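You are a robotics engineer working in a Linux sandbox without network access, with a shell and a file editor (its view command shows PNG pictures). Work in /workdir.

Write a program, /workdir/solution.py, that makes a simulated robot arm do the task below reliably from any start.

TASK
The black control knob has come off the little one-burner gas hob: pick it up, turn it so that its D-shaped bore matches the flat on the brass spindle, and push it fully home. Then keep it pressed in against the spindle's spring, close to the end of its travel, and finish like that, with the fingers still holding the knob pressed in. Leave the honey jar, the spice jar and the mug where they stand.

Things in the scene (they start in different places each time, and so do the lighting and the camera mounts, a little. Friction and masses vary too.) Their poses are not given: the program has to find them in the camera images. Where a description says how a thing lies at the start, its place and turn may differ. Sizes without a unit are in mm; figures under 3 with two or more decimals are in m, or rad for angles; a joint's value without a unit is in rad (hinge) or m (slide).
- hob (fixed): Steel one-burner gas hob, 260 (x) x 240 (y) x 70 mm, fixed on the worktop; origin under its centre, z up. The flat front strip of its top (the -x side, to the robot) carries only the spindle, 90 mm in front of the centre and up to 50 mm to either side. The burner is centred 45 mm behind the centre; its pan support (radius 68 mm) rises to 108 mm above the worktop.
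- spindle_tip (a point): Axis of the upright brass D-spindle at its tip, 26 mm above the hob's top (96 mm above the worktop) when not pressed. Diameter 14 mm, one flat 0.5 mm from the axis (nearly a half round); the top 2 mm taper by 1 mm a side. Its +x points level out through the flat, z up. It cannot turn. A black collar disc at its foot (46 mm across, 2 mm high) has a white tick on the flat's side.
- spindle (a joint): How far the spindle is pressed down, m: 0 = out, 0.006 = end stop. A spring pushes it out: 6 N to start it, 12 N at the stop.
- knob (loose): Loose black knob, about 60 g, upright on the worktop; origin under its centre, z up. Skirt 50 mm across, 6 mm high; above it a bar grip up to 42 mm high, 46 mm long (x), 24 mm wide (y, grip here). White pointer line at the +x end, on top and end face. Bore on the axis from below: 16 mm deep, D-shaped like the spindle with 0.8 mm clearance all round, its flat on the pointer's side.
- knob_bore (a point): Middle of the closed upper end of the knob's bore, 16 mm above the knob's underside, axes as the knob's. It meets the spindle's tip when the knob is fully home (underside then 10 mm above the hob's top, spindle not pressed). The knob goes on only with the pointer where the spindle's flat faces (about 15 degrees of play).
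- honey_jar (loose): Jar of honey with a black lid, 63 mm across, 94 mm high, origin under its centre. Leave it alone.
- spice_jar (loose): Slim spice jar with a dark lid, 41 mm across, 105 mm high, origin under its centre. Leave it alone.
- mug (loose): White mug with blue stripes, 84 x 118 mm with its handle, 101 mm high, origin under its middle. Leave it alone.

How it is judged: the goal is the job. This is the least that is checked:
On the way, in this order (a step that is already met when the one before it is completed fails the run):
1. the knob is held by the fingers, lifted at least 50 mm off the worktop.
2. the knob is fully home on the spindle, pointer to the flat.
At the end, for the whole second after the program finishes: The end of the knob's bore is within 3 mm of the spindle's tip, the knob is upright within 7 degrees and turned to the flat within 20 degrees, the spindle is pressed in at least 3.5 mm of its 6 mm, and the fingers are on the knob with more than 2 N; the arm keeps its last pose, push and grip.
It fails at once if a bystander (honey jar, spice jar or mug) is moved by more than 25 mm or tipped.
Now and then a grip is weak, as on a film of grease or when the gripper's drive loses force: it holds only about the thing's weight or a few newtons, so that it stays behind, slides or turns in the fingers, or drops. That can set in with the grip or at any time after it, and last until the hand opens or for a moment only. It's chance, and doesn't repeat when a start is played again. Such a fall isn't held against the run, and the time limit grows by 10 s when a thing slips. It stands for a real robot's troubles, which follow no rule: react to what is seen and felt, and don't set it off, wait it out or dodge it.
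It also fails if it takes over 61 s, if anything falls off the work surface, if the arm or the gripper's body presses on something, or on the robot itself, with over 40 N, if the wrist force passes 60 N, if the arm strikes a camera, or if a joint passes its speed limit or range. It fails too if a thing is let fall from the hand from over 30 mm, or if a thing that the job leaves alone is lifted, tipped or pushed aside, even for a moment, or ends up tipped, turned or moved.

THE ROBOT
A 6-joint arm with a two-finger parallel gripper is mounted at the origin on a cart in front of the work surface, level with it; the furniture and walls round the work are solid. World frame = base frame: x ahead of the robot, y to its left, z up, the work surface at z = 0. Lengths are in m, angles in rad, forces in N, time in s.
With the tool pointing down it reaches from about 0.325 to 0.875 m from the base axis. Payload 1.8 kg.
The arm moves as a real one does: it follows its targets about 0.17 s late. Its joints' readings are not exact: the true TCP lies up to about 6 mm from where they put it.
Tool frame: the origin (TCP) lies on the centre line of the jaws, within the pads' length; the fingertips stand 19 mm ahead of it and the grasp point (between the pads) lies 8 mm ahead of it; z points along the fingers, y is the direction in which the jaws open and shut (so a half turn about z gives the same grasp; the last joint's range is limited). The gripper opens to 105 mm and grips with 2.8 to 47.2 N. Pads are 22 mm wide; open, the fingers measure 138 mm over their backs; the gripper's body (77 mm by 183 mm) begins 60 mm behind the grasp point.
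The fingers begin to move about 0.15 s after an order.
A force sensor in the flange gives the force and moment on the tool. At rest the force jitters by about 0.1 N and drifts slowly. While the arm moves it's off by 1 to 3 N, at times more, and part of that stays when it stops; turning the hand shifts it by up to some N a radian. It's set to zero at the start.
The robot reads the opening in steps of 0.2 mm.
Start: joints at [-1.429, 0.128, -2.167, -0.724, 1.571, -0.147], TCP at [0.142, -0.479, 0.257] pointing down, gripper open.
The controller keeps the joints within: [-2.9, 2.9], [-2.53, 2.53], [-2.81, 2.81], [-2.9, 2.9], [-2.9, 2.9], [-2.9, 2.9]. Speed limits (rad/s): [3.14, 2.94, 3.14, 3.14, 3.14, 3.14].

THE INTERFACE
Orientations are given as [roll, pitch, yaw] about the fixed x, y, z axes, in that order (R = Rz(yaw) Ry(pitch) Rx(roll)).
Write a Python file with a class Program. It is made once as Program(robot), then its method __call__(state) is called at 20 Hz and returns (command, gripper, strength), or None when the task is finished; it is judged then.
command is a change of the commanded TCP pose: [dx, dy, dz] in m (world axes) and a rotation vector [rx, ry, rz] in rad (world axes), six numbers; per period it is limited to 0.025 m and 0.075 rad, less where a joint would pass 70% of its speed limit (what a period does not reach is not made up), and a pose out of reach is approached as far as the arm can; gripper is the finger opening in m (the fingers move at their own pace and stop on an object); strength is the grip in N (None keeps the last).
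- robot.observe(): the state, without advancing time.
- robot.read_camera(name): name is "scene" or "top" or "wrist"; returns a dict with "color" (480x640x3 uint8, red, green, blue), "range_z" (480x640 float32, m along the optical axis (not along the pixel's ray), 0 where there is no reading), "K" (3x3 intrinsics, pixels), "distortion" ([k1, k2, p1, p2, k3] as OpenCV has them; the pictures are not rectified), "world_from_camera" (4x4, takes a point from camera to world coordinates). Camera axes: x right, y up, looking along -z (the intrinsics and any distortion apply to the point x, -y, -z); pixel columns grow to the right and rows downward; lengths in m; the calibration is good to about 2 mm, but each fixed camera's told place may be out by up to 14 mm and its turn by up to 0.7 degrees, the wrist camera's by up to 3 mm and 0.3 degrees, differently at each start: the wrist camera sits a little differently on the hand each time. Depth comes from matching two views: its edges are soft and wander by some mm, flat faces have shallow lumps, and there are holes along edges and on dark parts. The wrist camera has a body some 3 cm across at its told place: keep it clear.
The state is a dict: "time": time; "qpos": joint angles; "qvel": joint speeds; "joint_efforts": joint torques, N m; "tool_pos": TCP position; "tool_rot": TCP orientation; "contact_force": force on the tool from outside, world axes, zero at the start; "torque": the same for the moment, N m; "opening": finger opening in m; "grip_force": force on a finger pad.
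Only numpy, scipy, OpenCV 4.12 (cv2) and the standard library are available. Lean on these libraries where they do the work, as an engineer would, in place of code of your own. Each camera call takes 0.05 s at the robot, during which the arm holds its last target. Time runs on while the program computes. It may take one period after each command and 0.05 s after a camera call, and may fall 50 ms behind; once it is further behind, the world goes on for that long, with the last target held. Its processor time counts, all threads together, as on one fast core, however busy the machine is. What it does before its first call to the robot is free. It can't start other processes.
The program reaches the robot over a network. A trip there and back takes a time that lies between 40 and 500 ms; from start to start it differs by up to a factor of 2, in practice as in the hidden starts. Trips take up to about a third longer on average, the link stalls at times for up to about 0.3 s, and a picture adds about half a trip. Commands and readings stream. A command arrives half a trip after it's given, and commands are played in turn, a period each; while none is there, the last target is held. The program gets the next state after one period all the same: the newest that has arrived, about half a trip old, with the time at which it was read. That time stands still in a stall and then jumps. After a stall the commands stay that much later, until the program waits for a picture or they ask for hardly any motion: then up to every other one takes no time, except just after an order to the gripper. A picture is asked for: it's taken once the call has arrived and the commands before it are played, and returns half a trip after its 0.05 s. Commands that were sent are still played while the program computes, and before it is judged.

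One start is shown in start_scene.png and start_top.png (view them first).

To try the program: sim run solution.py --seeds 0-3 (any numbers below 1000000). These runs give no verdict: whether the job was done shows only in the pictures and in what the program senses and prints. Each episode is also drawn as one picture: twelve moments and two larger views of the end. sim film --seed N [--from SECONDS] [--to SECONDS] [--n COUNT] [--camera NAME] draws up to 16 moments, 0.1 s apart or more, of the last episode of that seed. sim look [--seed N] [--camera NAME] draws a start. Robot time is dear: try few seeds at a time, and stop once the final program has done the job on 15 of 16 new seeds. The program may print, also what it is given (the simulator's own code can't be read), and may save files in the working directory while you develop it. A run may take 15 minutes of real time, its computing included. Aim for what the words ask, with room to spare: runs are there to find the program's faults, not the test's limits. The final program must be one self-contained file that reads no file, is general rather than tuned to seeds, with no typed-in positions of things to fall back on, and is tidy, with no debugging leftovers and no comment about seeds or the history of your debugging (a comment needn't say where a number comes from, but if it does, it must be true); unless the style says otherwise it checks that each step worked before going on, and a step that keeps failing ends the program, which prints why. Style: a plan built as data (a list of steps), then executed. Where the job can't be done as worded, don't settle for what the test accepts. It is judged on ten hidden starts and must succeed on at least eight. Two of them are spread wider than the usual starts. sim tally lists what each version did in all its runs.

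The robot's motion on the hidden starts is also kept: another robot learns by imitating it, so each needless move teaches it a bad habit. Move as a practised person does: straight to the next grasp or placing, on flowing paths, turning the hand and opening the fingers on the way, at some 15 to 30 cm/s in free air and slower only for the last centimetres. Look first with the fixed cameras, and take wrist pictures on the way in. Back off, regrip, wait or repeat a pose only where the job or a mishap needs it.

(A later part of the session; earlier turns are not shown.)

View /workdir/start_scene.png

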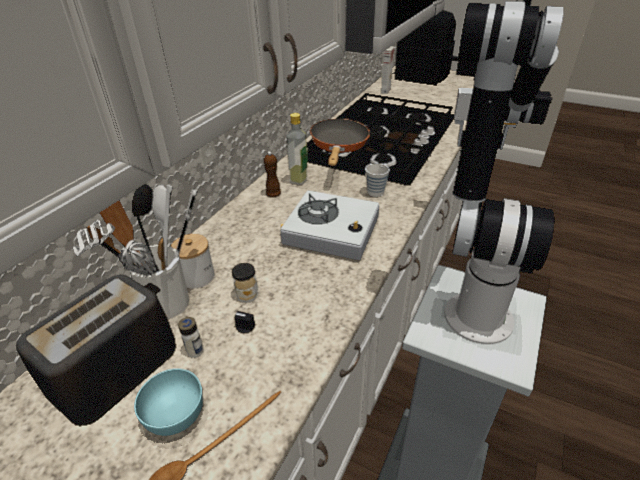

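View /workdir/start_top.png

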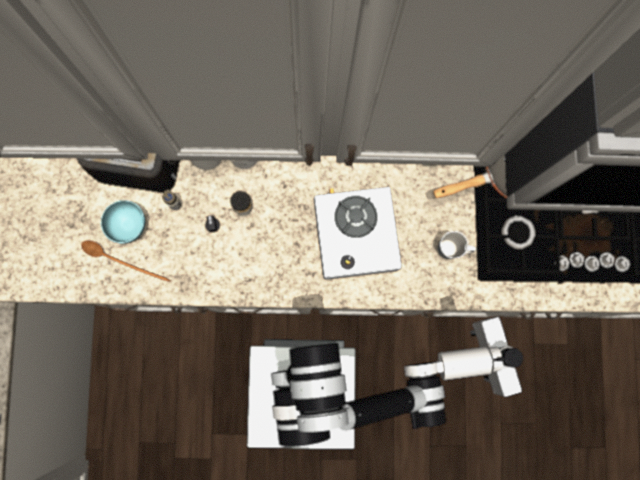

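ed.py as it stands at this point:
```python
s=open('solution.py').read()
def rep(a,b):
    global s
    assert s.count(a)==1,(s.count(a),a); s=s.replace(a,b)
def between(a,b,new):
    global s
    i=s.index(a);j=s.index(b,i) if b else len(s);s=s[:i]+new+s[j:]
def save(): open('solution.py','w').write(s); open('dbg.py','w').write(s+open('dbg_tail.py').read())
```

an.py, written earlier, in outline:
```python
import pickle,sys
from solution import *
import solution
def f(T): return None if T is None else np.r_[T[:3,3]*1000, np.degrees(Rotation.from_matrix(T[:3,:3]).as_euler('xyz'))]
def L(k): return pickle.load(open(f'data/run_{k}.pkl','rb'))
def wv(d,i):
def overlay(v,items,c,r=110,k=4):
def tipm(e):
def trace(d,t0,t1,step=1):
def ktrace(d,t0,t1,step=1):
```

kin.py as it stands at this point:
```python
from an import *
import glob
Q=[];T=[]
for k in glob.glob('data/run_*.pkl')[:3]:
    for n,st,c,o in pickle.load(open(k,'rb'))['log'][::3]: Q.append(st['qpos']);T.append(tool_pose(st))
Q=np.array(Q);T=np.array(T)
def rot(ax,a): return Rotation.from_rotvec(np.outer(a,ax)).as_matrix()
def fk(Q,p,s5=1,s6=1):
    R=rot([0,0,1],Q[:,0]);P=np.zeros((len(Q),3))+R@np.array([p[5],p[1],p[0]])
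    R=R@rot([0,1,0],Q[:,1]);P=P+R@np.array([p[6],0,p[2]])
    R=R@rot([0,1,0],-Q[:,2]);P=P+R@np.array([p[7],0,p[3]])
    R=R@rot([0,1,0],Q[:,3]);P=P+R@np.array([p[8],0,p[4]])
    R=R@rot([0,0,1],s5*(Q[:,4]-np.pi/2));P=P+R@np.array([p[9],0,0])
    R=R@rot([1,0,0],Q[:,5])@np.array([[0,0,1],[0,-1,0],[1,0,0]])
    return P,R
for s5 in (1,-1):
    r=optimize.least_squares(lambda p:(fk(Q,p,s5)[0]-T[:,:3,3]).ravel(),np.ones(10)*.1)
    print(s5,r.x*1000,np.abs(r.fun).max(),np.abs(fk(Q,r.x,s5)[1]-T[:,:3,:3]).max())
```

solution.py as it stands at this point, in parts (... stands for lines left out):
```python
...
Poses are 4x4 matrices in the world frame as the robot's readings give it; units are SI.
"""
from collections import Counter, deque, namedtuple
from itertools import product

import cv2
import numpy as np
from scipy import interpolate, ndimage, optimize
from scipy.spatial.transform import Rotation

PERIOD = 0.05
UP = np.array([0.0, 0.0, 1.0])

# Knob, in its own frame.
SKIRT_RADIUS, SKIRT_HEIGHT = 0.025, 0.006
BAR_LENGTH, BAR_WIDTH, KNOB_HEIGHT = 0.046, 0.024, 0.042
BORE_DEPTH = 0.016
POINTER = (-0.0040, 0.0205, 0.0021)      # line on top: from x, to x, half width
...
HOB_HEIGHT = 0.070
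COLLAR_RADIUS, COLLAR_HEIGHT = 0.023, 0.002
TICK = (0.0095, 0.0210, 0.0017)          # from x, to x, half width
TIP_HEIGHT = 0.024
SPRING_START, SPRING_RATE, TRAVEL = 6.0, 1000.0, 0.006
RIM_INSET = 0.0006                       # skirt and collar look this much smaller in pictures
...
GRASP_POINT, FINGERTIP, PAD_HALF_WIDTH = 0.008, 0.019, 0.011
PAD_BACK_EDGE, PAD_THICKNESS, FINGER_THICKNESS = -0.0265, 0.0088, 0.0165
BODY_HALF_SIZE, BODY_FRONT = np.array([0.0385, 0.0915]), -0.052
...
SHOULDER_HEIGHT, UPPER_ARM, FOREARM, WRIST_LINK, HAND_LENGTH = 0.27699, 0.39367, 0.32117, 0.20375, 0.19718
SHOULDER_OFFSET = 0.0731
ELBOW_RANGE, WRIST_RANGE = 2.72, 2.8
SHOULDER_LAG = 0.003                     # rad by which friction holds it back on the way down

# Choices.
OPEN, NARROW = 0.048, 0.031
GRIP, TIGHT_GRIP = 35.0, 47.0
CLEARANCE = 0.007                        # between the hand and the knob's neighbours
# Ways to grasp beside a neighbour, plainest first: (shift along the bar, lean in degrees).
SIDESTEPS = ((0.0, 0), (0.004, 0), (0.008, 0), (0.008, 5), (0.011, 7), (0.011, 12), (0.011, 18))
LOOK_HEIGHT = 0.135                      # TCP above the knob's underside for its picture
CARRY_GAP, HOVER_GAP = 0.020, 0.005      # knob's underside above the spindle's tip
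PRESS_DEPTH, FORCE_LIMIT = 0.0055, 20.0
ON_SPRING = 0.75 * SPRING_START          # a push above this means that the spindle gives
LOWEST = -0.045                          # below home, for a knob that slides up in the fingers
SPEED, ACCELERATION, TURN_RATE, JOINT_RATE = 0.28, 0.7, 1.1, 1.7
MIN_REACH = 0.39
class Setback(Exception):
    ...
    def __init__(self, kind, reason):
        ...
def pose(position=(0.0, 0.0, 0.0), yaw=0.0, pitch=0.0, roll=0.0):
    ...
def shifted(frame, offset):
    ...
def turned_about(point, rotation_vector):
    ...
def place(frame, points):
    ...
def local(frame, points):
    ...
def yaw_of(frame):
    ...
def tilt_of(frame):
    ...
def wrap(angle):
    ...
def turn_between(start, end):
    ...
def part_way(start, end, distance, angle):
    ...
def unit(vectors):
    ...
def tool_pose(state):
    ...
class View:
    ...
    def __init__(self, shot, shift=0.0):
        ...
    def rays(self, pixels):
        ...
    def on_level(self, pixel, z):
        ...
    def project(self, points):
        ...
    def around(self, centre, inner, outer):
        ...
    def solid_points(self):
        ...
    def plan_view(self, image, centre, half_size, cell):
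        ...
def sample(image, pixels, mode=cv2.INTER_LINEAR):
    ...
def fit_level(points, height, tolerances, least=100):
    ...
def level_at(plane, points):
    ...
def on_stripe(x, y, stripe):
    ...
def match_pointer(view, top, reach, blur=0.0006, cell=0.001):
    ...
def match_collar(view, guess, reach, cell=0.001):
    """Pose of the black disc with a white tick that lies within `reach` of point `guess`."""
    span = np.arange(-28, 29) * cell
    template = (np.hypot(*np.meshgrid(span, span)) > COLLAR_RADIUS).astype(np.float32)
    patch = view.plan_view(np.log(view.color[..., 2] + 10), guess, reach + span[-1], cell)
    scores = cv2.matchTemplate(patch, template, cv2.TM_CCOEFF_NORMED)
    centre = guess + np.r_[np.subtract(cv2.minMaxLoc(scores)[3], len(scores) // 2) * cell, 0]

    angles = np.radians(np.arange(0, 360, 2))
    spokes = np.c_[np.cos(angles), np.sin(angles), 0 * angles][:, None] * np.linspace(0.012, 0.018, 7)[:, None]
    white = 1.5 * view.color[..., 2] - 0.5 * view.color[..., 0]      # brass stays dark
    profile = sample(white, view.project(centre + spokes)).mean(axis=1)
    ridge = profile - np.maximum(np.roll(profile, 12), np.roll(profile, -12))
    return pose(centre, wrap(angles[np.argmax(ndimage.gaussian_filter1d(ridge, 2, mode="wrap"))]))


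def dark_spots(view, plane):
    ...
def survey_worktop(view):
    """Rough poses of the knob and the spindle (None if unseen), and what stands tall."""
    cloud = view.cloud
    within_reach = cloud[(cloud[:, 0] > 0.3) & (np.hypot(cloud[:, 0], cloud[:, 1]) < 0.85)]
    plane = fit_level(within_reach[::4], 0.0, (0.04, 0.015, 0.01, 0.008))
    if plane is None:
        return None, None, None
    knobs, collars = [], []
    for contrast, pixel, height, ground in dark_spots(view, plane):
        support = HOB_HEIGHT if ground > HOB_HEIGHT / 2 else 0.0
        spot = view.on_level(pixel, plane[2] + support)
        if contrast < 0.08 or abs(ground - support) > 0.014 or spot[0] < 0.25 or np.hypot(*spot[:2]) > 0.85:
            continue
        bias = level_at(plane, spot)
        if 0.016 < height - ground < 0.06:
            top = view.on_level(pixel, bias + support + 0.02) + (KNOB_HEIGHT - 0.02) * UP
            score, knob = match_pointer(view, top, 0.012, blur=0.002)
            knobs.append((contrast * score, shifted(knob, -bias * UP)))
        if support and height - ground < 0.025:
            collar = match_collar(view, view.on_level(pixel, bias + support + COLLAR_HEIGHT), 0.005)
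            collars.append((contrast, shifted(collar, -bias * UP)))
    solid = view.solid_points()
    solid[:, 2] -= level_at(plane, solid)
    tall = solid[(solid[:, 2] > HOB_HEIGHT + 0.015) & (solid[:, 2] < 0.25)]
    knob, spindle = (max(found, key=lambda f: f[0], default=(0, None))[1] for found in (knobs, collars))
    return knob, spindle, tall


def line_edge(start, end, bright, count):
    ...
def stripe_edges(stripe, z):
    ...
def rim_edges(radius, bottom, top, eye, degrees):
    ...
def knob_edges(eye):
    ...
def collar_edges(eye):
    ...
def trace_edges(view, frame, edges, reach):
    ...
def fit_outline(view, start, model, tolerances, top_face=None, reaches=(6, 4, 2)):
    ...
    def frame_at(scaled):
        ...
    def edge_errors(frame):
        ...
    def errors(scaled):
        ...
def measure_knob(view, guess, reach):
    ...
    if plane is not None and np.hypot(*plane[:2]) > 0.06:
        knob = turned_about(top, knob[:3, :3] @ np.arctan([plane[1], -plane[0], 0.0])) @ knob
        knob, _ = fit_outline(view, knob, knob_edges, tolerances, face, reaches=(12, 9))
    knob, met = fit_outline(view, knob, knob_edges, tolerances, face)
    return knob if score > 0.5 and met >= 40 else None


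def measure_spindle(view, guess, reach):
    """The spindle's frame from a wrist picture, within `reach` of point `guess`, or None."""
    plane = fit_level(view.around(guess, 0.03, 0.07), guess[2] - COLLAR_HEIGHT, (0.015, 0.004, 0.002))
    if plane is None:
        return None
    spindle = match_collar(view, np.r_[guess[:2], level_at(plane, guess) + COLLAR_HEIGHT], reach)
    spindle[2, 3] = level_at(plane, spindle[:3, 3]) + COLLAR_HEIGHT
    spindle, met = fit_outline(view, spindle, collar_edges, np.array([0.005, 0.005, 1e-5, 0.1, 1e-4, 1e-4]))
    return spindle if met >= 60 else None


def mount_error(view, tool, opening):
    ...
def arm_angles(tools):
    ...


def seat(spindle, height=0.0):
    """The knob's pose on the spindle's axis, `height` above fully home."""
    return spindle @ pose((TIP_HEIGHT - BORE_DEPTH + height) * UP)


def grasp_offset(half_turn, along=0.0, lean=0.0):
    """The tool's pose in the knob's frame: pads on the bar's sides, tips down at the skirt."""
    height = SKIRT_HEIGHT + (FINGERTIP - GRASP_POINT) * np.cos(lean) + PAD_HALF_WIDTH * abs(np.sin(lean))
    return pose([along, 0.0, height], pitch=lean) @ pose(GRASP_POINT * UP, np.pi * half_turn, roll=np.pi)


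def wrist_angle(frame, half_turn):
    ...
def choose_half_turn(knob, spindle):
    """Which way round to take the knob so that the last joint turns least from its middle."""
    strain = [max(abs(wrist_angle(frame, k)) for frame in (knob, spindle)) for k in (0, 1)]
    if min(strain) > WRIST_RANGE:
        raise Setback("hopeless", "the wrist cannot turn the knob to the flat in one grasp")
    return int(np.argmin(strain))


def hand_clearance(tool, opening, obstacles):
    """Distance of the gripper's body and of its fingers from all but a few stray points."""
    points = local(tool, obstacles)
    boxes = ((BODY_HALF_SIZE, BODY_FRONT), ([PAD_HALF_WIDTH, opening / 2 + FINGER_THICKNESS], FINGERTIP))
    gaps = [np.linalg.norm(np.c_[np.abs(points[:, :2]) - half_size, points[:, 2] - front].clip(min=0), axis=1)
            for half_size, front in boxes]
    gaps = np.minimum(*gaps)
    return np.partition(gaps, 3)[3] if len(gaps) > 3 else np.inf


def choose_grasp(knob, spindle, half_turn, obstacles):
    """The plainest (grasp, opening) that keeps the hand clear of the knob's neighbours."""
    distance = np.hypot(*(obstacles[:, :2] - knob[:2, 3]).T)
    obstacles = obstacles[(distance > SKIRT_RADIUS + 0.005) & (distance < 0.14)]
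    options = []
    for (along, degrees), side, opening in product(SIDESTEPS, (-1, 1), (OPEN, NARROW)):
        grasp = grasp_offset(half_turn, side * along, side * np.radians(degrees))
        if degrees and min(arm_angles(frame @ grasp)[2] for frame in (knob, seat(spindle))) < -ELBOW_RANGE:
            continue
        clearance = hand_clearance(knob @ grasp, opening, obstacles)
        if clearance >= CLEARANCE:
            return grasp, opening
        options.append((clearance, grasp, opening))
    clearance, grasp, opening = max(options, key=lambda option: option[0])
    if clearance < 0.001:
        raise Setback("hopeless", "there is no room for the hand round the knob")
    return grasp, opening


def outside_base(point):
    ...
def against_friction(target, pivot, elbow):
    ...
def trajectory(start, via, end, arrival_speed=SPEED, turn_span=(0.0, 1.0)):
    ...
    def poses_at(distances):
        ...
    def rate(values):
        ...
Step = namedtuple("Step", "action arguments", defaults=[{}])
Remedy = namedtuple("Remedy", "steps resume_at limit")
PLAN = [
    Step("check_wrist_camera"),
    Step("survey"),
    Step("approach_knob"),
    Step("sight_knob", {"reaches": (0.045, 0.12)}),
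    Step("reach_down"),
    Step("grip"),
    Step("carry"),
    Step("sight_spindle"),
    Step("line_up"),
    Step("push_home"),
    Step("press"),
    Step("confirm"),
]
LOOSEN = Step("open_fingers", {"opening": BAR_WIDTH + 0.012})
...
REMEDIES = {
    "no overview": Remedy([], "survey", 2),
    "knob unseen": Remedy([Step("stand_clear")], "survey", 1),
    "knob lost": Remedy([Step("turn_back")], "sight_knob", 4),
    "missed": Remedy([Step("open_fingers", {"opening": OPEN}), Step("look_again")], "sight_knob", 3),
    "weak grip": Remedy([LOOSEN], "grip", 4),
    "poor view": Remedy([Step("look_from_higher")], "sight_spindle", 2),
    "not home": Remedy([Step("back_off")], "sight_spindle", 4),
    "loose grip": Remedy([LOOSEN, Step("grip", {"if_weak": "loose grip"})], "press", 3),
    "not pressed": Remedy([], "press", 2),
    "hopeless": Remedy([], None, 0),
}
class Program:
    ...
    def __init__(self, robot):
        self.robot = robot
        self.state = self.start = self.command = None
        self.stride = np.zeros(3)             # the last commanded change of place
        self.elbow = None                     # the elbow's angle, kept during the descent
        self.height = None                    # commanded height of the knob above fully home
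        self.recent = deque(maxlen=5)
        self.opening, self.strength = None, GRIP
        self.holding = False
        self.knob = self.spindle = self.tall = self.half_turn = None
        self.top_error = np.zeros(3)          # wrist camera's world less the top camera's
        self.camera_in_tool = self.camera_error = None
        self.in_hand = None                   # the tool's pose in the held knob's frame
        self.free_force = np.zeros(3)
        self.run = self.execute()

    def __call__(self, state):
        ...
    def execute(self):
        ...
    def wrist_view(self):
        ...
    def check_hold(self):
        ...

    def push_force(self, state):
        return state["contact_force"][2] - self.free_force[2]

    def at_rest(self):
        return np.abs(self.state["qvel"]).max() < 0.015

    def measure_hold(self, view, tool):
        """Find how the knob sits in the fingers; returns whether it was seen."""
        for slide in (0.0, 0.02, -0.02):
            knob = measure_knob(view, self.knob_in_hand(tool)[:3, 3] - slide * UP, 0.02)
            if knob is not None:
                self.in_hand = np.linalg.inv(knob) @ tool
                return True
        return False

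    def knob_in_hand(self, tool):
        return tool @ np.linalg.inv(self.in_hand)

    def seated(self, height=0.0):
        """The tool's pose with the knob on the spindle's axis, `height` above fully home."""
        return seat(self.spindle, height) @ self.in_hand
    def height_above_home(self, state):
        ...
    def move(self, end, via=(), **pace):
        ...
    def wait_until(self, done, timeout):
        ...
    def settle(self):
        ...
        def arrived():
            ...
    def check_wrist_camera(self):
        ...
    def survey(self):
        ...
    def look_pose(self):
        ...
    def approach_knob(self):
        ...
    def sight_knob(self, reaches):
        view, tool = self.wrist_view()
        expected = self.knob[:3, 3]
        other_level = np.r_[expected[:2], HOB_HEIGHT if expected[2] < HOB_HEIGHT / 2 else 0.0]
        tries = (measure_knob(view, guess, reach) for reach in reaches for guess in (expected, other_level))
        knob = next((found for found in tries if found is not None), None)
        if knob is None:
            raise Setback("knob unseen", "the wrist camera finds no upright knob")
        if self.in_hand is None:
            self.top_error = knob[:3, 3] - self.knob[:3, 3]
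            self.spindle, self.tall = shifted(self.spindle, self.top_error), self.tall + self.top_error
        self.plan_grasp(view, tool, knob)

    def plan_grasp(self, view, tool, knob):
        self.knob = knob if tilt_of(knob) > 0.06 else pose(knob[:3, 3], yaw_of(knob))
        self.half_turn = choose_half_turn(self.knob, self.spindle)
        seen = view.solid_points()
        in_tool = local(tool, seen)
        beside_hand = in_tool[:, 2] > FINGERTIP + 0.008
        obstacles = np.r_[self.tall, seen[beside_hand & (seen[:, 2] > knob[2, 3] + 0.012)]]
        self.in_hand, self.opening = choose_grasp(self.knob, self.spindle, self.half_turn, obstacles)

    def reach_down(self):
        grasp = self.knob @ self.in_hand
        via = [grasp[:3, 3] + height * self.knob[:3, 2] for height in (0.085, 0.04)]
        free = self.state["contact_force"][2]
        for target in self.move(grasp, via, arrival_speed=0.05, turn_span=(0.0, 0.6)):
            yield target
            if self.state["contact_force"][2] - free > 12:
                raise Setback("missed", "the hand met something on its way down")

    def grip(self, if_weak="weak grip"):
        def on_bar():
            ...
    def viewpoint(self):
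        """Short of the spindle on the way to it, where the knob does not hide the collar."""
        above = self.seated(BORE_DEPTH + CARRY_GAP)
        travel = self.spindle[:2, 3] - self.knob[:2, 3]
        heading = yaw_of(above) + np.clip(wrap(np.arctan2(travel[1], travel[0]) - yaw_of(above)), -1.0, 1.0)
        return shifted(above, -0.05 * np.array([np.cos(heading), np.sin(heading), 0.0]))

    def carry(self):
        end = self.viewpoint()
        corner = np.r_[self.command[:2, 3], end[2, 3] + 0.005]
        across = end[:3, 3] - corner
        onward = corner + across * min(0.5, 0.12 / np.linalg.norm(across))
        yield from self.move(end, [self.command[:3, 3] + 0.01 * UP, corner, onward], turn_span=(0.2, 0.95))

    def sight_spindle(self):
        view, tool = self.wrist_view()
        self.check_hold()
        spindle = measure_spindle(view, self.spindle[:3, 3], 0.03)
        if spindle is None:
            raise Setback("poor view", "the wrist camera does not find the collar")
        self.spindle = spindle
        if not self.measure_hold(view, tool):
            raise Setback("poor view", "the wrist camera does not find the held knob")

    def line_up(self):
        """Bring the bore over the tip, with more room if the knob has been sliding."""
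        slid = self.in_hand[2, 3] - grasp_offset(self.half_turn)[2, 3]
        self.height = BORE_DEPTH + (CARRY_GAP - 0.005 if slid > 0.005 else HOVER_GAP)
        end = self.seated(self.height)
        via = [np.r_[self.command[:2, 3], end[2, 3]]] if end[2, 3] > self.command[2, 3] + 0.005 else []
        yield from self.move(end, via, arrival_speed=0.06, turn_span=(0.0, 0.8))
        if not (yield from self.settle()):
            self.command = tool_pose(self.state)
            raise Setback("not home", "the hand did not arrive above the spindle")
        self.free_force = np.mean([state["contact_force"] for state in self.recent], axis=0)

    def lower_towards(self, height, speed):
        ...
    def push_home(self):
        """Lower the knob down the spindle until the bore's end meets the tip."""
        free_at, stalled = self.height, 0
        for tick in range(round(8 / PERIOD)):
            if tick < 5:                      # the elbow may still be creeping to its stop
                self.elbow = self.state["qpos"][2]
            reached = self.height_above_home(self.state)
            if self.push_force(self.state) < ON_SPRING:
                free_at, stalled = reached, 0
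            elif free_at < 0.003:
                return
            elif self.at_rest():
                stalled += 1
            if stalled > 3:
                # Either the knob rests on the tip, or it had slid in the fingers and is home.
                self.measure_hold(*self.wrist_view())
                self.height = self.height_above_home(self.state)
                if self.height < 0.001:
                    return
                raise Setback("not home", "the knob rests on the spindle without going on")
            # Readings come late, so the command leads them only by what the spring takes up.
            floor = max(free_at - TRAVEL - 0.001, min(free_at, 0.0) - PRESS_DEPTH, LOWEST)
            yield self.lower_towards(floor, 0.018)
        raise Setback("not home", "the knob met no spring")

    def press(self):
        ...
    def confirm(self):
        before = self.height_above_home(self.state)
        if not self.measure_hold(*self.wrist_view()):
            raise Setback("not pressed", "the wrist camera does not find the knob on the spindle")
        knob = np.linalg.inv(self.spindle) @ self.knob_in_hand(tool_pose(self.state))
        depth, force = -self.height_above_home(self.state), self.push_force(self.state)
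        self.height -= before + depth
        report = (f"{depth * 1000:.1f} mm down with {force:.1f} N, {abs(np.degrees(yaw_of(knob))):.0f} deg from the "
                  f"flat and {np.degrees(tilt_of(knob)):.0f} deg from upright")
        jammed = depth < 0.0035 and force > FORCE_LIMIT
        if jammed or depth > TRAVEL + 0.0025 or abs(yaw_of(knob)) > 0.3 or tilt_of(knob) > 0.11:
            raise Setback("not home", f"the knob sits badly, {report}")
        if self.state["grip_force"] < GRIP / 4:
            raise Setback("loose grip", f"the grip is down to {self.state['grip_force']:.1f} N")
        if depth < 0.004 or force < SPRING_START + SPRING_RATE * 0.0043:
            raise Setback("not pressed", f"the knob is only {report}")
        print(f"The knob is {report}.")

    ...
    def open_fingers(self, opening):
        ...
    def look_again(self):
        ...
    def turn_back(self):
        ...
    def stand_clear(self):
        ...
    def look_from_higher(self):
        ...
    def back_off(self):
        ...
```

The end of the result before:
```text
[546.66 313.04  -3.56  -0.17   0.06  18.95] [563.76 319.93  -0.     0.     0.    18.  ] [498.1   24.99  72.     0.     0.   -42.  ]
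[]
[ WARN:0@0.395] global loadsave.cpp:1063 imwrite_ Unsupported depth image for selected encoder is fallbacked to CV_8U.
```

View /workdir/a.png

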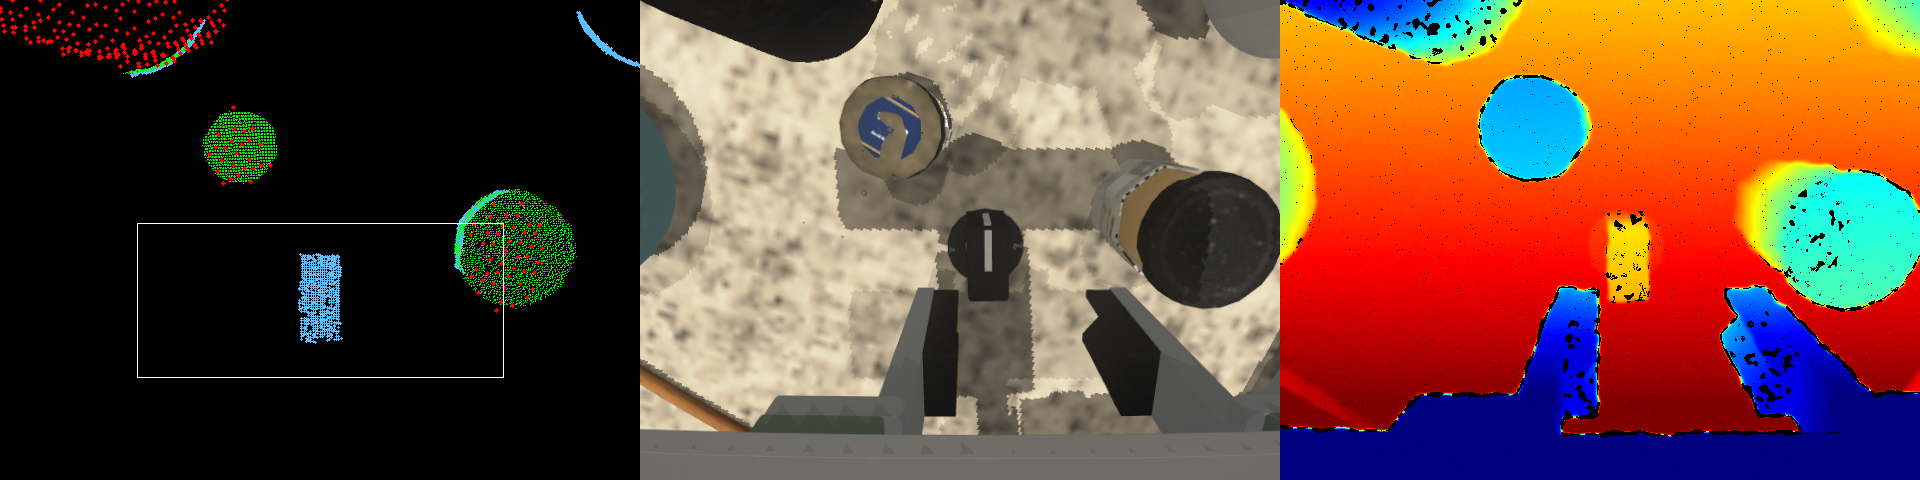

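```bash
cd /workdir; python3 - <<'E'
from ed import *
between("# Ways to grasp beside","LOOK_HEIGHT =",'''# Ways to grasp beside a neighbour, plainest first: (shift along the bar, lean in degrees, rise).
SIDESTEPS = ((0.0, 0, 0.0), (0.004, 0, 0.0), (0.008, 0, 0.0), (0.008, 5, 0.0), (0.011, 7, 0.0),
             (0.011, 7, 0.008), (0.011, 12, 0.0), (0.008, 7, 0.016), (0.0, 0, 0.023), (0.008, 7, 0.021),
             (0.011, 12, 0.02), (0.011, 18, 0.0), (0.011, 18, 0.02))
''')
rep("def grasp_offset(half_turn, along=0.0, lean=0.0):","def grasp_offset(half_turn, along, lean, rise):")
rep("pads on the bar's sides, tips down at the skirt.","pads on the bar's sides, tips `rise` above the skirt.")
rep("height = SKIRT_HEIGHT + (FING","height = SKIRT_HEIGHT + rise + (FING")
rep("for (along, degrees), side","for (along, degrees, rise), side")
rep("side * np.radians(degrees))","side * np.radians(degrees), rise)")
between("def hand_clearance(","def choose_grasp(",'''def hand_clearance(tool, opening, obstacles):
    """Distance of the gripper's body and fingers from all but a few stray points.

    Room below the hand counts double, since the arm does not overshoot on the way down.
    """
    points = local(tool, obstacles)
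    boxes = ((BODY_HALF_SIZE, BODY_FRONT), ([PAD_HALF_WIDTH, opening / 2 + FINGER_THICKNESS], FINGERTIP))
    outside = [np.c_[np.abs(points[:, :2]) - half_size, 2 * (points[:, 2] - front)] for half_size, front in boxes]
    gaps = np.linalg.norm(np.clip(outside, 0, None), axis=2).min(axis=0)
    return np.partition(gaps, 3)[3] if len(gaps) > 3 else np.inf


''')
between("        seen = view.solid_points()\n        in_tool","        self.in_hand, self.opening =",'''        seen = view.solid_points()
        seen = seen[(local(tool, seen)[:, 2] > FINGERTIP + 0.008) & (seen[:, 2] > knob[2, 3] + 0.012)]
        # The top camera's coarser points only fill in what the wrist camera does not see.
        gaps, _ = spatial.cKDTree(seen[:, :2]).query(self.tall[:, :2], distance_upper_bound=0.025)
        obstacles = np.r_[seen, self.tall[np.isinf(gaps)]]
''')
rep("ndimage, optimize","ndimage, optimize, spatial")
rep("        self.in_hand, self.opening = choose_grasp(self.knob, self.spindle, self.half_turn, obstacles)\n","        self.grasp, self.opening = choose_grasp(self.knob, self.spindle, self.half_turn, obstacles)\n        self.in_hand = self.grasp\n")
rep("grasp_offset(self.half_turn)[2, 3]","self.grasp[2, 3]")
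rep("        self.in_hand = None                   # the tool's pose in the held knob's frame","        self.grasp = self.in_hand = None      # the tool's pose in the knob's frame: planned, seen")
rep("grasp = self.knob @ self.in_hand\n","grasp = self.knob @ self.grasp\n")
rep('''        via = [grasp[:3, 3] + height * self.knob[:3, 2] for height in (0.085, 0.04)]''','''        room = min(self.command[2, 3] - grasp[2, 3], 0.12)
        via = [grasp[:3, 3] + share * room * self.knob[:3, 2] for share in (0.8, 0.4)]''')
save()
E
. ./inj.sh; sim run dbg.py --seeds 13; inj "'drop','line_up',1,6" 14; inj "'drop','carry',.16,6" 15;  inj "'offset','',0,0" 16; inj "'weak','line_up',5,0" 17
```

```text
seed 13: ran (13.74 s, 0.33 s of it while the program computed)
  peaks (forces smoothed over 0.04 s; joint_speed as a share of its limit): {'wrist_N': 11.24, 'joint_speed': 0.25}
  printed:
    The knob is 6.1 mm down with 11.7 N, 0 deg from the flat and 1 deg from upright.
    Done: the knob is home and held pressed in.
    116884201 check_wrist_camera@0.0 survey@0.0 approach_knob@0.0 sight_knob@4.3 reach_down@4.7 grip@5.7 carry@6.3 sight_spindle@8.2 line_up@8.5 push_home@9.8 press@11.4 confirm@12.0
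    in_hand ([-1.4, 0.27, 49.58], [179.8, -0.7, 0.2]) F 11.1 h -5.7 grip 35.0
seed 13 drawn, picture: /workdir/pics/film_38_13.png
1 run
== 'drop','line_up',1,6
seed 14: ran (18.76 s, 0.97 s of it while the program computed)
  peaks (forces smoothed over 0.04 s; joint_speed as a share of its limit): {'wrist_N': 14.99, 'joint_speed': 0.28}
  printed:
    inject 8.9167
    10.2 s, line_up: the knob slipped out of the fingers; recovering.
    11.3 s, sight_knob: the wrist camera finds no upright knob; recovering.
    Giving up in sight_knob: the wrist camera finds no upright knob.
    118250513 check_wrist_camera@0.0 survey@0.0 approach_knob@0.0 sight_knob@4.4 reach_down@4.8 grip@5.9 carry@6.5 sight_spindle@8.9 line_up@9.3 turn_back@10.2 look_again@10.2 sight_knob@10.9 stand_clear@11.3 survey@13.8 approach_knob@13.8 sight_knob@16.6
    in_hand ([-0.08, 0.07, 26.5], [179.9, -0.7, 0.0]) F -0.3 h 52.9 grip 0.0
seed 14 drawn, picture: /workdir/pics/film_39_14.png
== 'drop','carry',.16,6
seed 15: ran (18.74 s, 0.86 s of it while the program computed)
  peaks (forces smoothed over 0.04 s; joint_speed as a share of its limit): {'wrist_N': 1.94, 'joint_speed': 0.28}
  printed:
    inject 8.4833
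    9.5 s, sight_spindle: the knob slipped out of the fingers; recovering.
    10.6 s, sight_knob: the wrist camera finds no upright knob; recovering.
    Giving up in sight_knob: the wrist camera finds no upright knob.
    101012976 check_wrist_camera@0.0 survey@0.0 approach_knob@0.0 sight_knob@4.5 reach_down@4.9 grip@5.9 carry@6.5 sight_spindle@9.1 turn_back@9.5 look_again@9.6 sight_knob@10.2 stand_clear@10.6 survey@13.1 approach_knob@13.1 sight_knob@16.6
    in_hand ([0.0, -0.0, 25.0], [-180.0, 0.0, 0.0]) F 0.8 h 50.7 grip 0.0
seed 15 drawn, picture: /workdir/pics/film_40_15.png
== 'offset','',0,0
seed 16: ran (18.76 s, 0.43 s of it while the program computed)
  peaks (forces smoothed over 0.04 s; joint_speed as a share of its limit): {'wrist_N': 12.78, 'joint_speed': 0.29}
  printed:
    12.2 s, push_home: the knob rests on the spindle without going on; recovering.
    The knob is 6.1 mm down with 11.5 N, 0 deg from the flat and 0 deg from upright.
    Done: the knob is home and held pressed in.
    98042747 check_wrist_camera@0.0 survey@0.0 approach_knob@0.0 sight_knob@4.3 reach_down@4.6 grip@5.7 carry@6.3 sight_spindle@8.8 line_up@9.2 push_home@10.4 back_off@12.2 sight_spindle@13.0 line_up@13.4 push_home@14.6 press@16.3 confirm@16.9
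    in_hand ([-0.19, 0.09, 27.17], [179.8, -0.7, 0.2]) F 11.3 h -6.0 grip 35.0
seed 16 drawn, picture: /workdir/pics/film_41_16.png
== 'weak','line_up',5,0
seed 17: ran (16.86 s, 0.28 s of it while the program computed)
  peaks (forces smoothed over 0.04 s; joint_speed as a share of its limit): {'wrist_N': 31.37, 'joint_speed': 0.25}
  printed:
    13.3 s, confirm: the grip is down to 5.3 N; recovering.
    The knob is 5.8 mm down with 20.5 N, 0 deg from the flat and 1 deg from upright.
    Done: the knob is home and held pressed in.
    106763295 check_wrist_camera@0.0 survey@0.0 approach_knob@0.0 sight_knob@4.1 reach_down@4.5 grip@5.6 carry@6.2 sight_spindle@8.2 line_up@8.6 push_home@9.8 press@11.6 confirm@12.9 open_fingers@13.3 grip@13.8 press@14.4 confirm@15.0
    in_hand ([-1.59, 0.27, 24.13], [179.6, -1.5, 0.3]) F 22.6 h -5.8 grip 45.0
seed 17 drawn, picture: /workdir/pics/film_42_17.png
```

View /workdir/pics/film_39_14.png

View /workdir/pics/film_40_15.png

```bash
cd /workdir; python3 -c "
from an import *
d=L(106763295);ktrace(d,11.5,16,2)
for e in d['ev'][6:]: print(e[0],f(np.linalg.inv(e[4])))
ims=[]
for k in (118250513,101012976):
  d=L(k)
  for i,s in enumerate(d['shots']):
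    if s[1]=='sight_knob' and i>2: ims.append((255*(s[2]['color'][...,::-1]/255)**.5).astype(np.uint8))
cv2.imwrite('a.png',np.vstack([np.hstack(ims[:2]),np.hstack(ims[2:])]))
"; sim tally | tail -8
```

View /workdir/a.png

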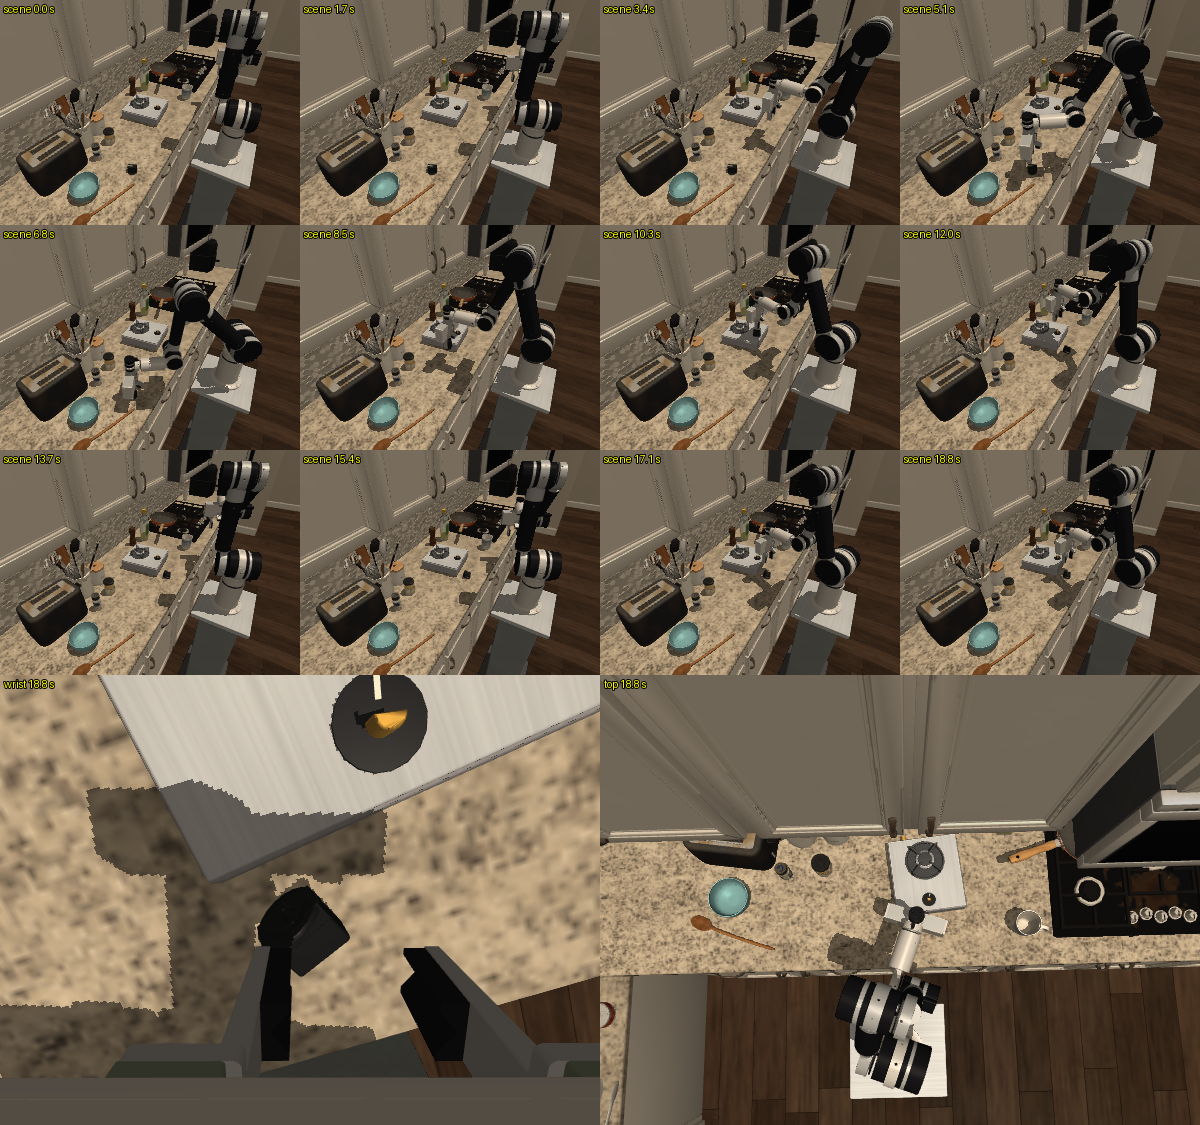

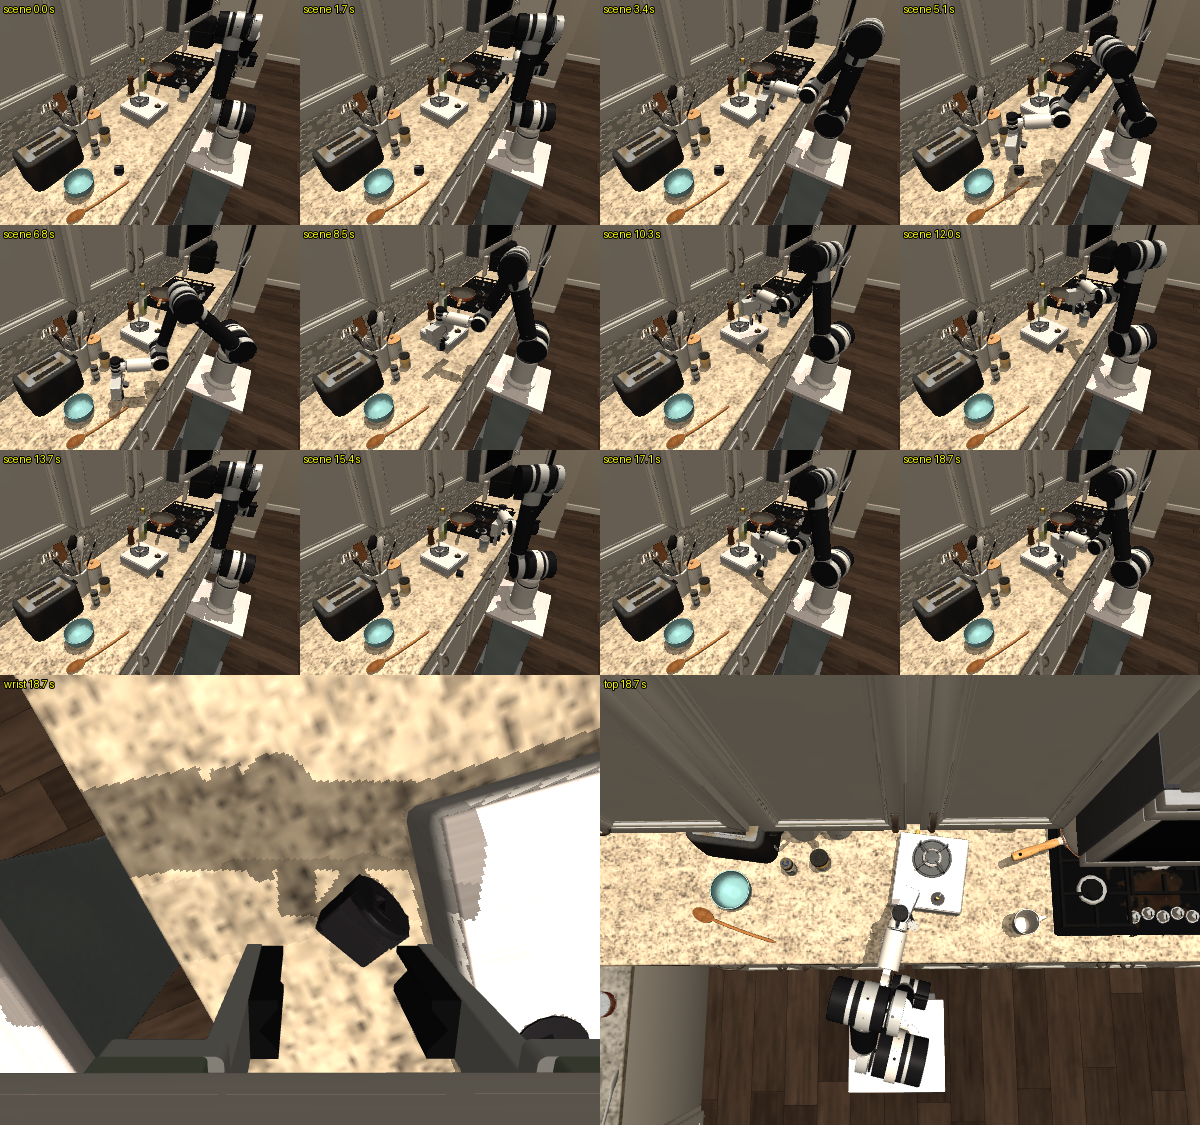

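```text
push_ 11.54 [-0.61  0.05 -6.44] [-0.04 -0.32  0.95] [0.04 0.29 0.17] -2259.2 23.9 2.8
press 11.64 [-0.62  0.05 -7.14] [ 0.36 -0.35  0.01] [-1.69 -0.09  5.79] -2259.1 23.9 2.8
press 11.74 [-0.62  0.06 -7.53] [ 0.61 -0.36 -0.8 ] [-1.1   0.17  6.39] -2259.0 23.9 2.8
press 11.84 [-0.62  0.06 -7.79] [ 0.78 -0.38 -2.06] [0.18 0.87 6.68] -2259.0 23.9 2.8
press 11.94 [-0.62  0.06 -8.2 ] [ 0.81 -0.38 -3.56] [-0.74  0.98  8.09] -2259.0 23.9 3.3
press 12.04 [-0.62  0.06 -8.59] [ 0.83 -0.37 -4.6 ] [-1.43  0.65  9.49] -2259.0 23.9 3.7
press 12.14 [-0.62  0.06 -8.73] [ 0.83 -0.36 -5.2 ] [-2.12  1.1   9.54] -2259.0 23.9 4.2
press 12.24 [-0.62  0.06 -8.79] [ 0.93 -0.38 -5.44] [-2.69  0.77  9.81] -2259.0 23.9 4.2
press 12.34 [-0.62  0.06 -8.85] [ 0.96 -0.39 -5.72] [-2.52  0.55 10.34] -2259.0 23.9 4.2
press 12.44 [-0.62  0.06 -8.85] [ 0.96 -0.39 -6.08] [-2.55  1.27 10.48] -2259.0 23.9 4.7
press 12.54 [-0.62  0.06 -8.86] [ 0.98 -0.38 -6.33] [-2.82  0.86 10.78] -2259.0 23.9 4.7
press 12.64 [-0.62  0.06 -8.92] [ 0.99 -0.39 -6.43] [-3.15  0.89 11.09] -2259.0 23.9 4.7
press 12.74 [-0.62  0.06 -9.48] [ 1.   -0.39 -6.49] [-3.13  0.89 10.88] -2259.0 23.9 4.7
press 12.84 [-0.62  0.06 -9.56] [ 0.99 -0.4  -6.52] [-3.2   0.94 10.92] -2259.0 23.9 4.7
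open_ 13.36 [-0.62  0.06 -9.56] [ 1.04 -0.38 -7.16] [-3.34  0.6  11.36] -2259.0 23.9 5.3
open_ 13.46 [-0.62  0.06 -9.56] [ 1.03 -0.39 -7.16] [-3.59  0.72 11.73] -2259.0 23.9 5.3
open_ 13.56 [-0.62  0.06 -9.56] [ 1.05 -0.4  -7.16] [-3.08  0.72 11.76] -2258.9 23.9 5.3
open_ 13.66 [-0.62  0.06 -9.56] [ 1.14 -0.4  -7.08] [-2.55  1.04 11.26] -2259.0 23.7 49.4
open_ 13.76 [-0.62  0.06 -9.56] [ 1.34 -0.64 -6.91] [-0.79 -0.85 10.13] -2258.9 28.9 4.7
grip 13.86 [-0.62  0.06 -9.56] [ 1.42 -1.21 -6.88] [-0.09 -0.54 10.25] -2258.8 35.0 4.3
grip 13.96 [-0.62  0.06 -9.56] [ 1.4  -1.33 -6.9 ] [-0.46 -0.6  10.07] -2258.9 35.8 4.3
grip 14.06 [-0.62  0.06 -9.56] [ 1.43 -1.31 -6.88] [-0.12 -0.16 10.44] -2258.8 36.0 4.2
grip 14.16 [-0.62  0.06 -9.56] [ 1.41 -1.32 -6.89] [-0.39 -0.42 10.33] -2258.9 36.0 4.2
grip 14.26 [-0.62  0.06 -9.56] [ 1.43 -1.29 -6.87] [-0.89  0.12 10.58] -2258.8 30.8 5.4
press 14.36 [  0.26   0.12 -10.11] [ 1.37 -0.58 -6.95] [-3.79  3.98 11.2 ] -2259.0 23.9 43.8
press 14.46 [  0.42   0.14 -10.21] [ 1.38 -0.59 -6.94] [-3.65  4.24 10.58] -2259.0 23.9 43.7
press 14.56 [  0.42   0.14 -10.21] [ 1.36 -0.56 -6.96] [-3.24  4.06 10.68] -2259.0 23.9 43.7
press 14.66 [  0.42   0.14 -10.21] [ 1.39 -0.58 -6.94] [-3.34  4.13 10.51] -2259.0 23.9 43.7
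press 14.76 [  0.42   0.14 -10.21] [ 1.69 -0.38 -7.22] [-9.05  2.66 10.77] -2259.3 23.9 43.9
press 14.86 [  0.42   0.14 -10.21] [ 2.13 -0.16 -7.86] [-17.36   5.02  20.17] -2259.4 23.9 44.8
confi 14.96 [  0.42   0.14 -10.21] [ 2.24 -0.11 -7.9 ] [-22.58   4.75  22.57] -2259.6 23.9 45.0
carry [   0.   -0.   25. -180.    0.    0.]
sight_spindle [   0.   -0.   25. -180.    0.    0.]
line_up [ -0.38   0.34  26.21 179.76  -0.41   0.38]
push_home [ -0.38   0.34  26.21 179.76  -0.41   0.38]
press [ -0.38   0.34  26.21 179.76  -0.41   0.38]
confirm [ -0.38   0.34  26.21 179.76  -0.41   0.38]
open_fingers [ -1.42   0.39  24.53 179.47  -3.07   0.24]
grip [ -1.42   0.39  24.53 179.47  -3.07   0.24]
press [ -1.42   0.39  24.53 179.47  -3.07   0.24]
confirm [ -1.42   0.39  24.53 179.47  -3.07   0.24]
version 12, inj.py: 1 runs, on seeds 11; peak wrist force 18 N, highest fall 84 mm, largest shift of a thing to be left alone 0 mm
version 13, inj.py: 1 runs, on seeds 13; peak wrist force 1 N, highest fall 0 mm, largest shift of a thing to be left alone 0 mm
version 14, dbg.py: 1 runs, on seeds 13; peak wrist force 11 N, highest fall 0 mm, largest shift of a thing to be left alone 0 mm
version 15, inj.py: 1 runs, on seeds 14; peak wrist force 15 N, highest fall 30 mm, largest shift of a thing to be left alone 0 mm
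version 16, inj.py: 1 runs, on seeds 15; peak wrist force 2 N, highest fall 26 mm, largest shift of a thing to be left alone 0 mm
version 17, inj.py: 1 runs, on seeds 16; peak wrist force 13 N, highest fall 0 mm, largest shift of a thing to be left alone 0 mm
version 18, inj.py: 1 runs, on seeds 17; peak wrist force 31 N, highest fall 0 mm, largest shift of a thing to be left alone 0 mm
The program as it stands hasn't run.
```

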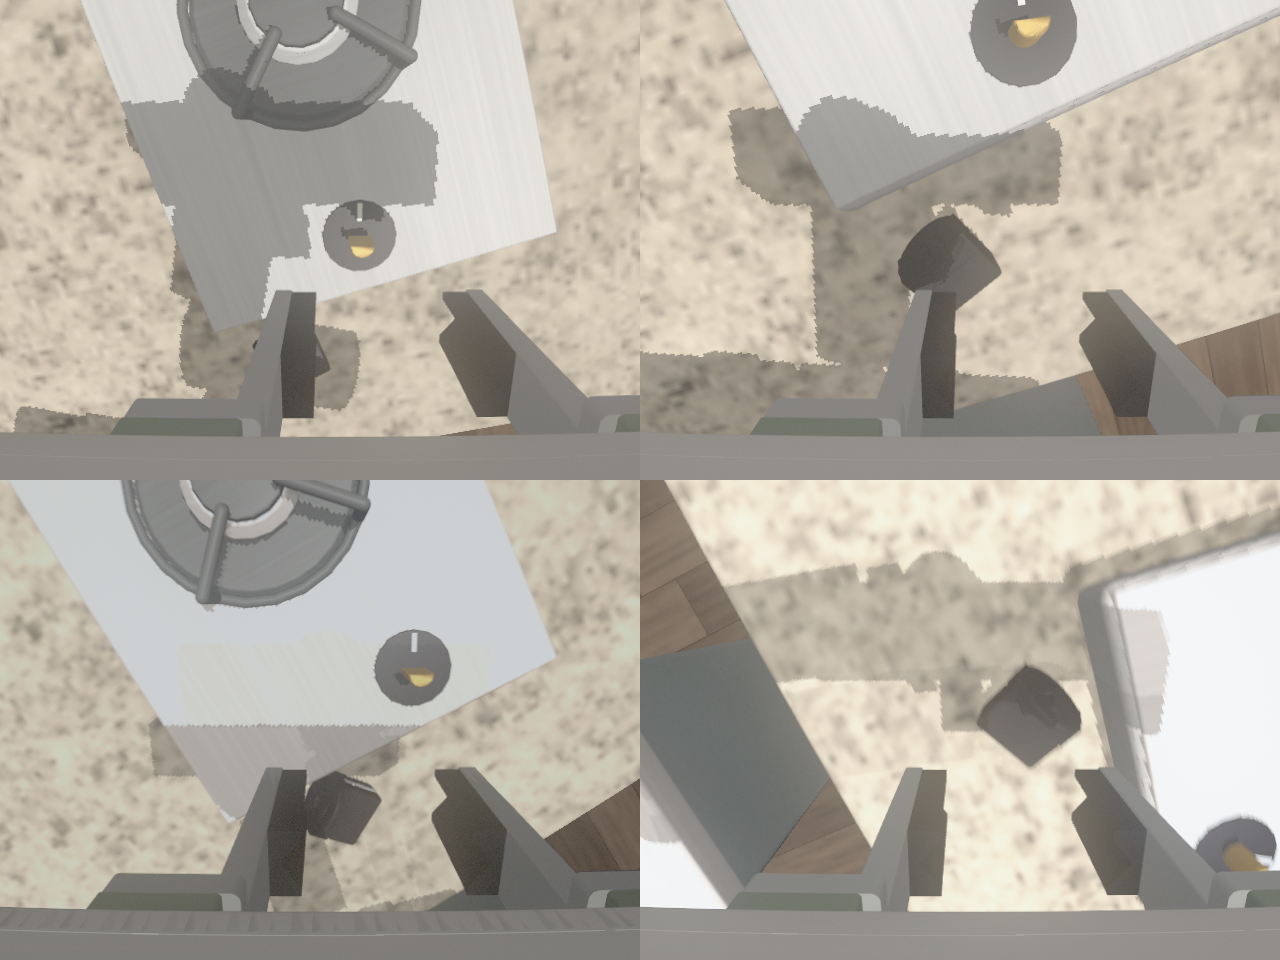

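```bash
cd /workdir; python3 - <<'E'
from ed import *
between("    def measure_hold(","    def knob_in_hand(",'''    def find_held_knob(self, view, tool):
        expected = self.knob_in_hand(tool)[:3, 3]
        return first_found(measure_knob(view, expected - slide * UP, 0.02) for slide in (0.0, 0.02, -0.02))

    def look_at_seating(self):
        """The knob's pose in the spindle's frame, or None; notes how far it has slid."""
        view, tool = self.wrist_view()
        knob = self.find_held_knob(view, tool)
        if knob is None:
            return None
        slide = self.knob_in_hand(tool)[2, 3] - knob[2, 3]
        self.in_hand, self.height = shifted(self.in_hand, slide * UP), self.height - slide
        return np.linalg.inv(self.spindle) @ knob

''')
rep('''        tries = (measure_knob(view, guess, reach) for reach in reaches for guess in (expected, other_level))
        knob = next((found for found in tries if found is not None), None)
''','''        knob = first_found(measure_knob(view, guess, reach) for reach in reaches for guess in (expected, other_level))
''')
rep("def measure_spindle(",'''def first_found(results):
    return next((result for result in results if result is not None), None)


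def measure_spindle(''')
rep('''        self.spindle = spindle
        if not self.measure_hold(view, tool):
            raise Setback("poor view", "the wrist camera does not find the held knob")
''','''        knob = self.find_held_knob(view, tool)
        if knob is None:
            raise Setback("poor view", "the wrist camera does not find the held knob")
        self.spindle, self.in_hand = spindle, np.linalg.inv(knob) @ tool
''')
rep('''                self.measure_hold(*self.wrist_view())
                self.height = self.height_above_home(self.state)
                if self.height < 0.001:
''','''                self.look_at_seating()
                if self.height_above_home(self.state) < 0.001:
''')
between("        before = self.height_above_home(self.state)","        report = (",'''        knob = self.look_at_seating()
        if knob is None:
            raise Setback("not pressed", "the wrist camera does not find the knob on the spindle")
        depth, force = -self.height_above_home(self.state), self.push_force(self.state)
''')
between('''        """Short of the spindle''',"    def carry(",'''        """Just short of the spindle along the hob's front strip, with the collar in sight."""
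        above = self.seated(BORE_DEPTH + CARRY_GAP)
        along_strip = np.copysign(np.pi / 2, self.spindle[1, 3] - self.knob[1, 3])
        heading = yaw_of(above) + np.clip(wrap(along_strip - yaw_of(above)), -1.3, 1.3)
        return shifted(above, -0.05 * np.array([np.cos(heading), np.sin(heading), 0.0]))

''')
rep("PERIOD = 0.05\n","cv2.setNumThreads(1)\n\nPERIOD = 0.05\n")
save()
E
cat > t9.py <<'E'
from an import *
import glob,inspect
src=inspect.getsource(survey_worktop).replace("    return knob, spindle, tall","    return knob, spindle, knobs, collars")
exec(src)
src=inspect.getsource(match_collar).replace("    return pose(centre","    global RID;g=ndimage.gaussian_filter1d(ridge,2,mode='wrap');i=g.argmax();RID=(g[i],np.roll(g,-i)[20:-20].max())\n    return pose(centre")
exec(src)
ofo=solution.fit_outline;met=[]
def fo(*a,**k):
    r=ofo(*a,**k);met.append(r[1]);return r
solution.fit_outline=fo
for fn in sorted(glob.glob('data/run_*.pkl')):
    d=pickle.load(open(fn,'rb'));v=View(d['shots'][1][2]);k,s,K,C=survey_worktop(v)
    match_collar(v,s[:3,3]+[0,0,0],.005)
    e=[x for x in d['ev'] if x[0]=='line_up'];g=[x for x in d['ev'] if x[0]=='reach_down']
    met.clear();measure_knob(wv(d,2)[0],k[:3,3],.045)
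    if e:
        i=[x[1] for x in d['shots']].index('sight_spindle');measure_spindle(wv(d,i)[0],e[0][3][:3,3],.03)
    print(fn[9:-4],'knob',np.array(sorted([a[0] for a in K])[::-1][:2]),'collar',np.array(sorted([a[0] for a in C])[::-1][:2]),np.array(RID),
      'kerr',(f(g[0][2])-f(k))[[0,1,5]].round() if g else '', 'serr',(f(e[0][3])-f([x for x in d['ev'] if x[0]=='carry'][0][3]))[[0,1,2,5]].round() if e else '',met)
E
python3 t9.py
```

```text
100030067 knob [0.42] collar [0.54] [58.65  2.76] kerr [0. 9. 5.] serr [ 1. -2.  0.  2.] [120, 154]
100675961 knob [0.43 0.13] collar [0.52] [51.8   4.74] kerr [-17.  -3.  -0.] serr [ 3.  0.  0. -0.] [122, 155]
101002314 knob [0.44 0.06] collar [0.52] [54.83  3.35] kerr [-7. -9. -1.] serr [ 4. -1.  0.  0.] [120, 154]
101012976 knob [0.39 0.06] collar [0.41] [48.39  1.52] kerr [ 2. -9.  4.] serr  [92]
101191085 knob [0.43 0.06] collar [0.54] [66.42  4.17] kerr [-4.  8. -4.] serr [ 1. -1.  0. -1.] [122, 154]
102341238 knob [0.37 0.07] collar [0.57] [61.85  1.94] kerr  serr [ 1. -1.  0. -1.] [118, 159]
102437671 knob [0.35 0.1 ] collar [0.41] [61.06  1.1 ] kerr [ 7. 24.  8.] serr [ 1.  3. -0. -0.] [87, 91]
102646819 knob [0.38 0.06] collar [0.44] [50.18  1.4 ] kerr  serr [-2. -1. -0.  0.] [121, 146]
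106763295 knob [0.34 0.11] collar [0.46] [69.81  2.98] kerr [15. -8.  4.] serr [ 2. -0.  0. -0.] [119, 139]
108069424 knob [0.4] collar [0.42] [60.4   3.32] kerr [20. 11.  4.] serr  [122]
108953223 knob [0.49 0.05] collar [0.57] [97.    2.62] kerr  serr [ 1. -3. -0.  1.] [114, 123]
110138101 knob [0.33] collar [0.6] [86.41  3.35] kerr [22.  4. -0.] serr [-3. -4.  1.  3.] [95, 119]
111100521 knob [0.29] collar [0.57] [61.27  2.13] kerr [ -6. -13.   0.] serr [-2. -1.  1. -4.] [119, 158]
112183856 knob [0.38 0.09] collar [0.47] [55.37  3.25] kerr  serr [ 0. -2.  0.  1.] [121, 150]
116884201 knob [0.39 0.07] collar [0.42] [43.82  3.79] kerr [-17.  -7.   1.] serr [ 1. -1.  1.  0.] [122, 149]
117046017 knob [0.46] collar [0.56] [86.55  2.72] kerr  serr [ 5. -2.  0.  1.] [118, 155]
118250513 knob [0.4] collar [0.56] [77.13  2.88] kerr [  5. -12.   0.] serr [-3. -1. -0. -1.] [120, 158]
119887741 knob [0.41 0.12] collar [0.46] [62.04  2.33] kerr [-1. -8.  2.] serr [ 4.  0.  0. -1.] [122, 147]
96797213 knob [0.42 0.06] collar [0.52] [72.56  2.51] kerr  serr [5. 1. 0. 2.] [122, 148]
98042747 knob [0.42 0.1 ] collar [0.55] [76.15  6.58] kerr [ 6. 13.  3.] serr [ 4.  8. -0.  0.] [119, 156]
98274582 knob [0.43 0.12] collar [0.54] [77.16  2.72] kerr  serr [-1.  1.  1. -1.] [121, 152]
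99286773 knob [0.48 0.06] collar [0.57] [61.44  5.3 ] kerr  serr [ 4. -1. -0.  1.] [121, 144]
```

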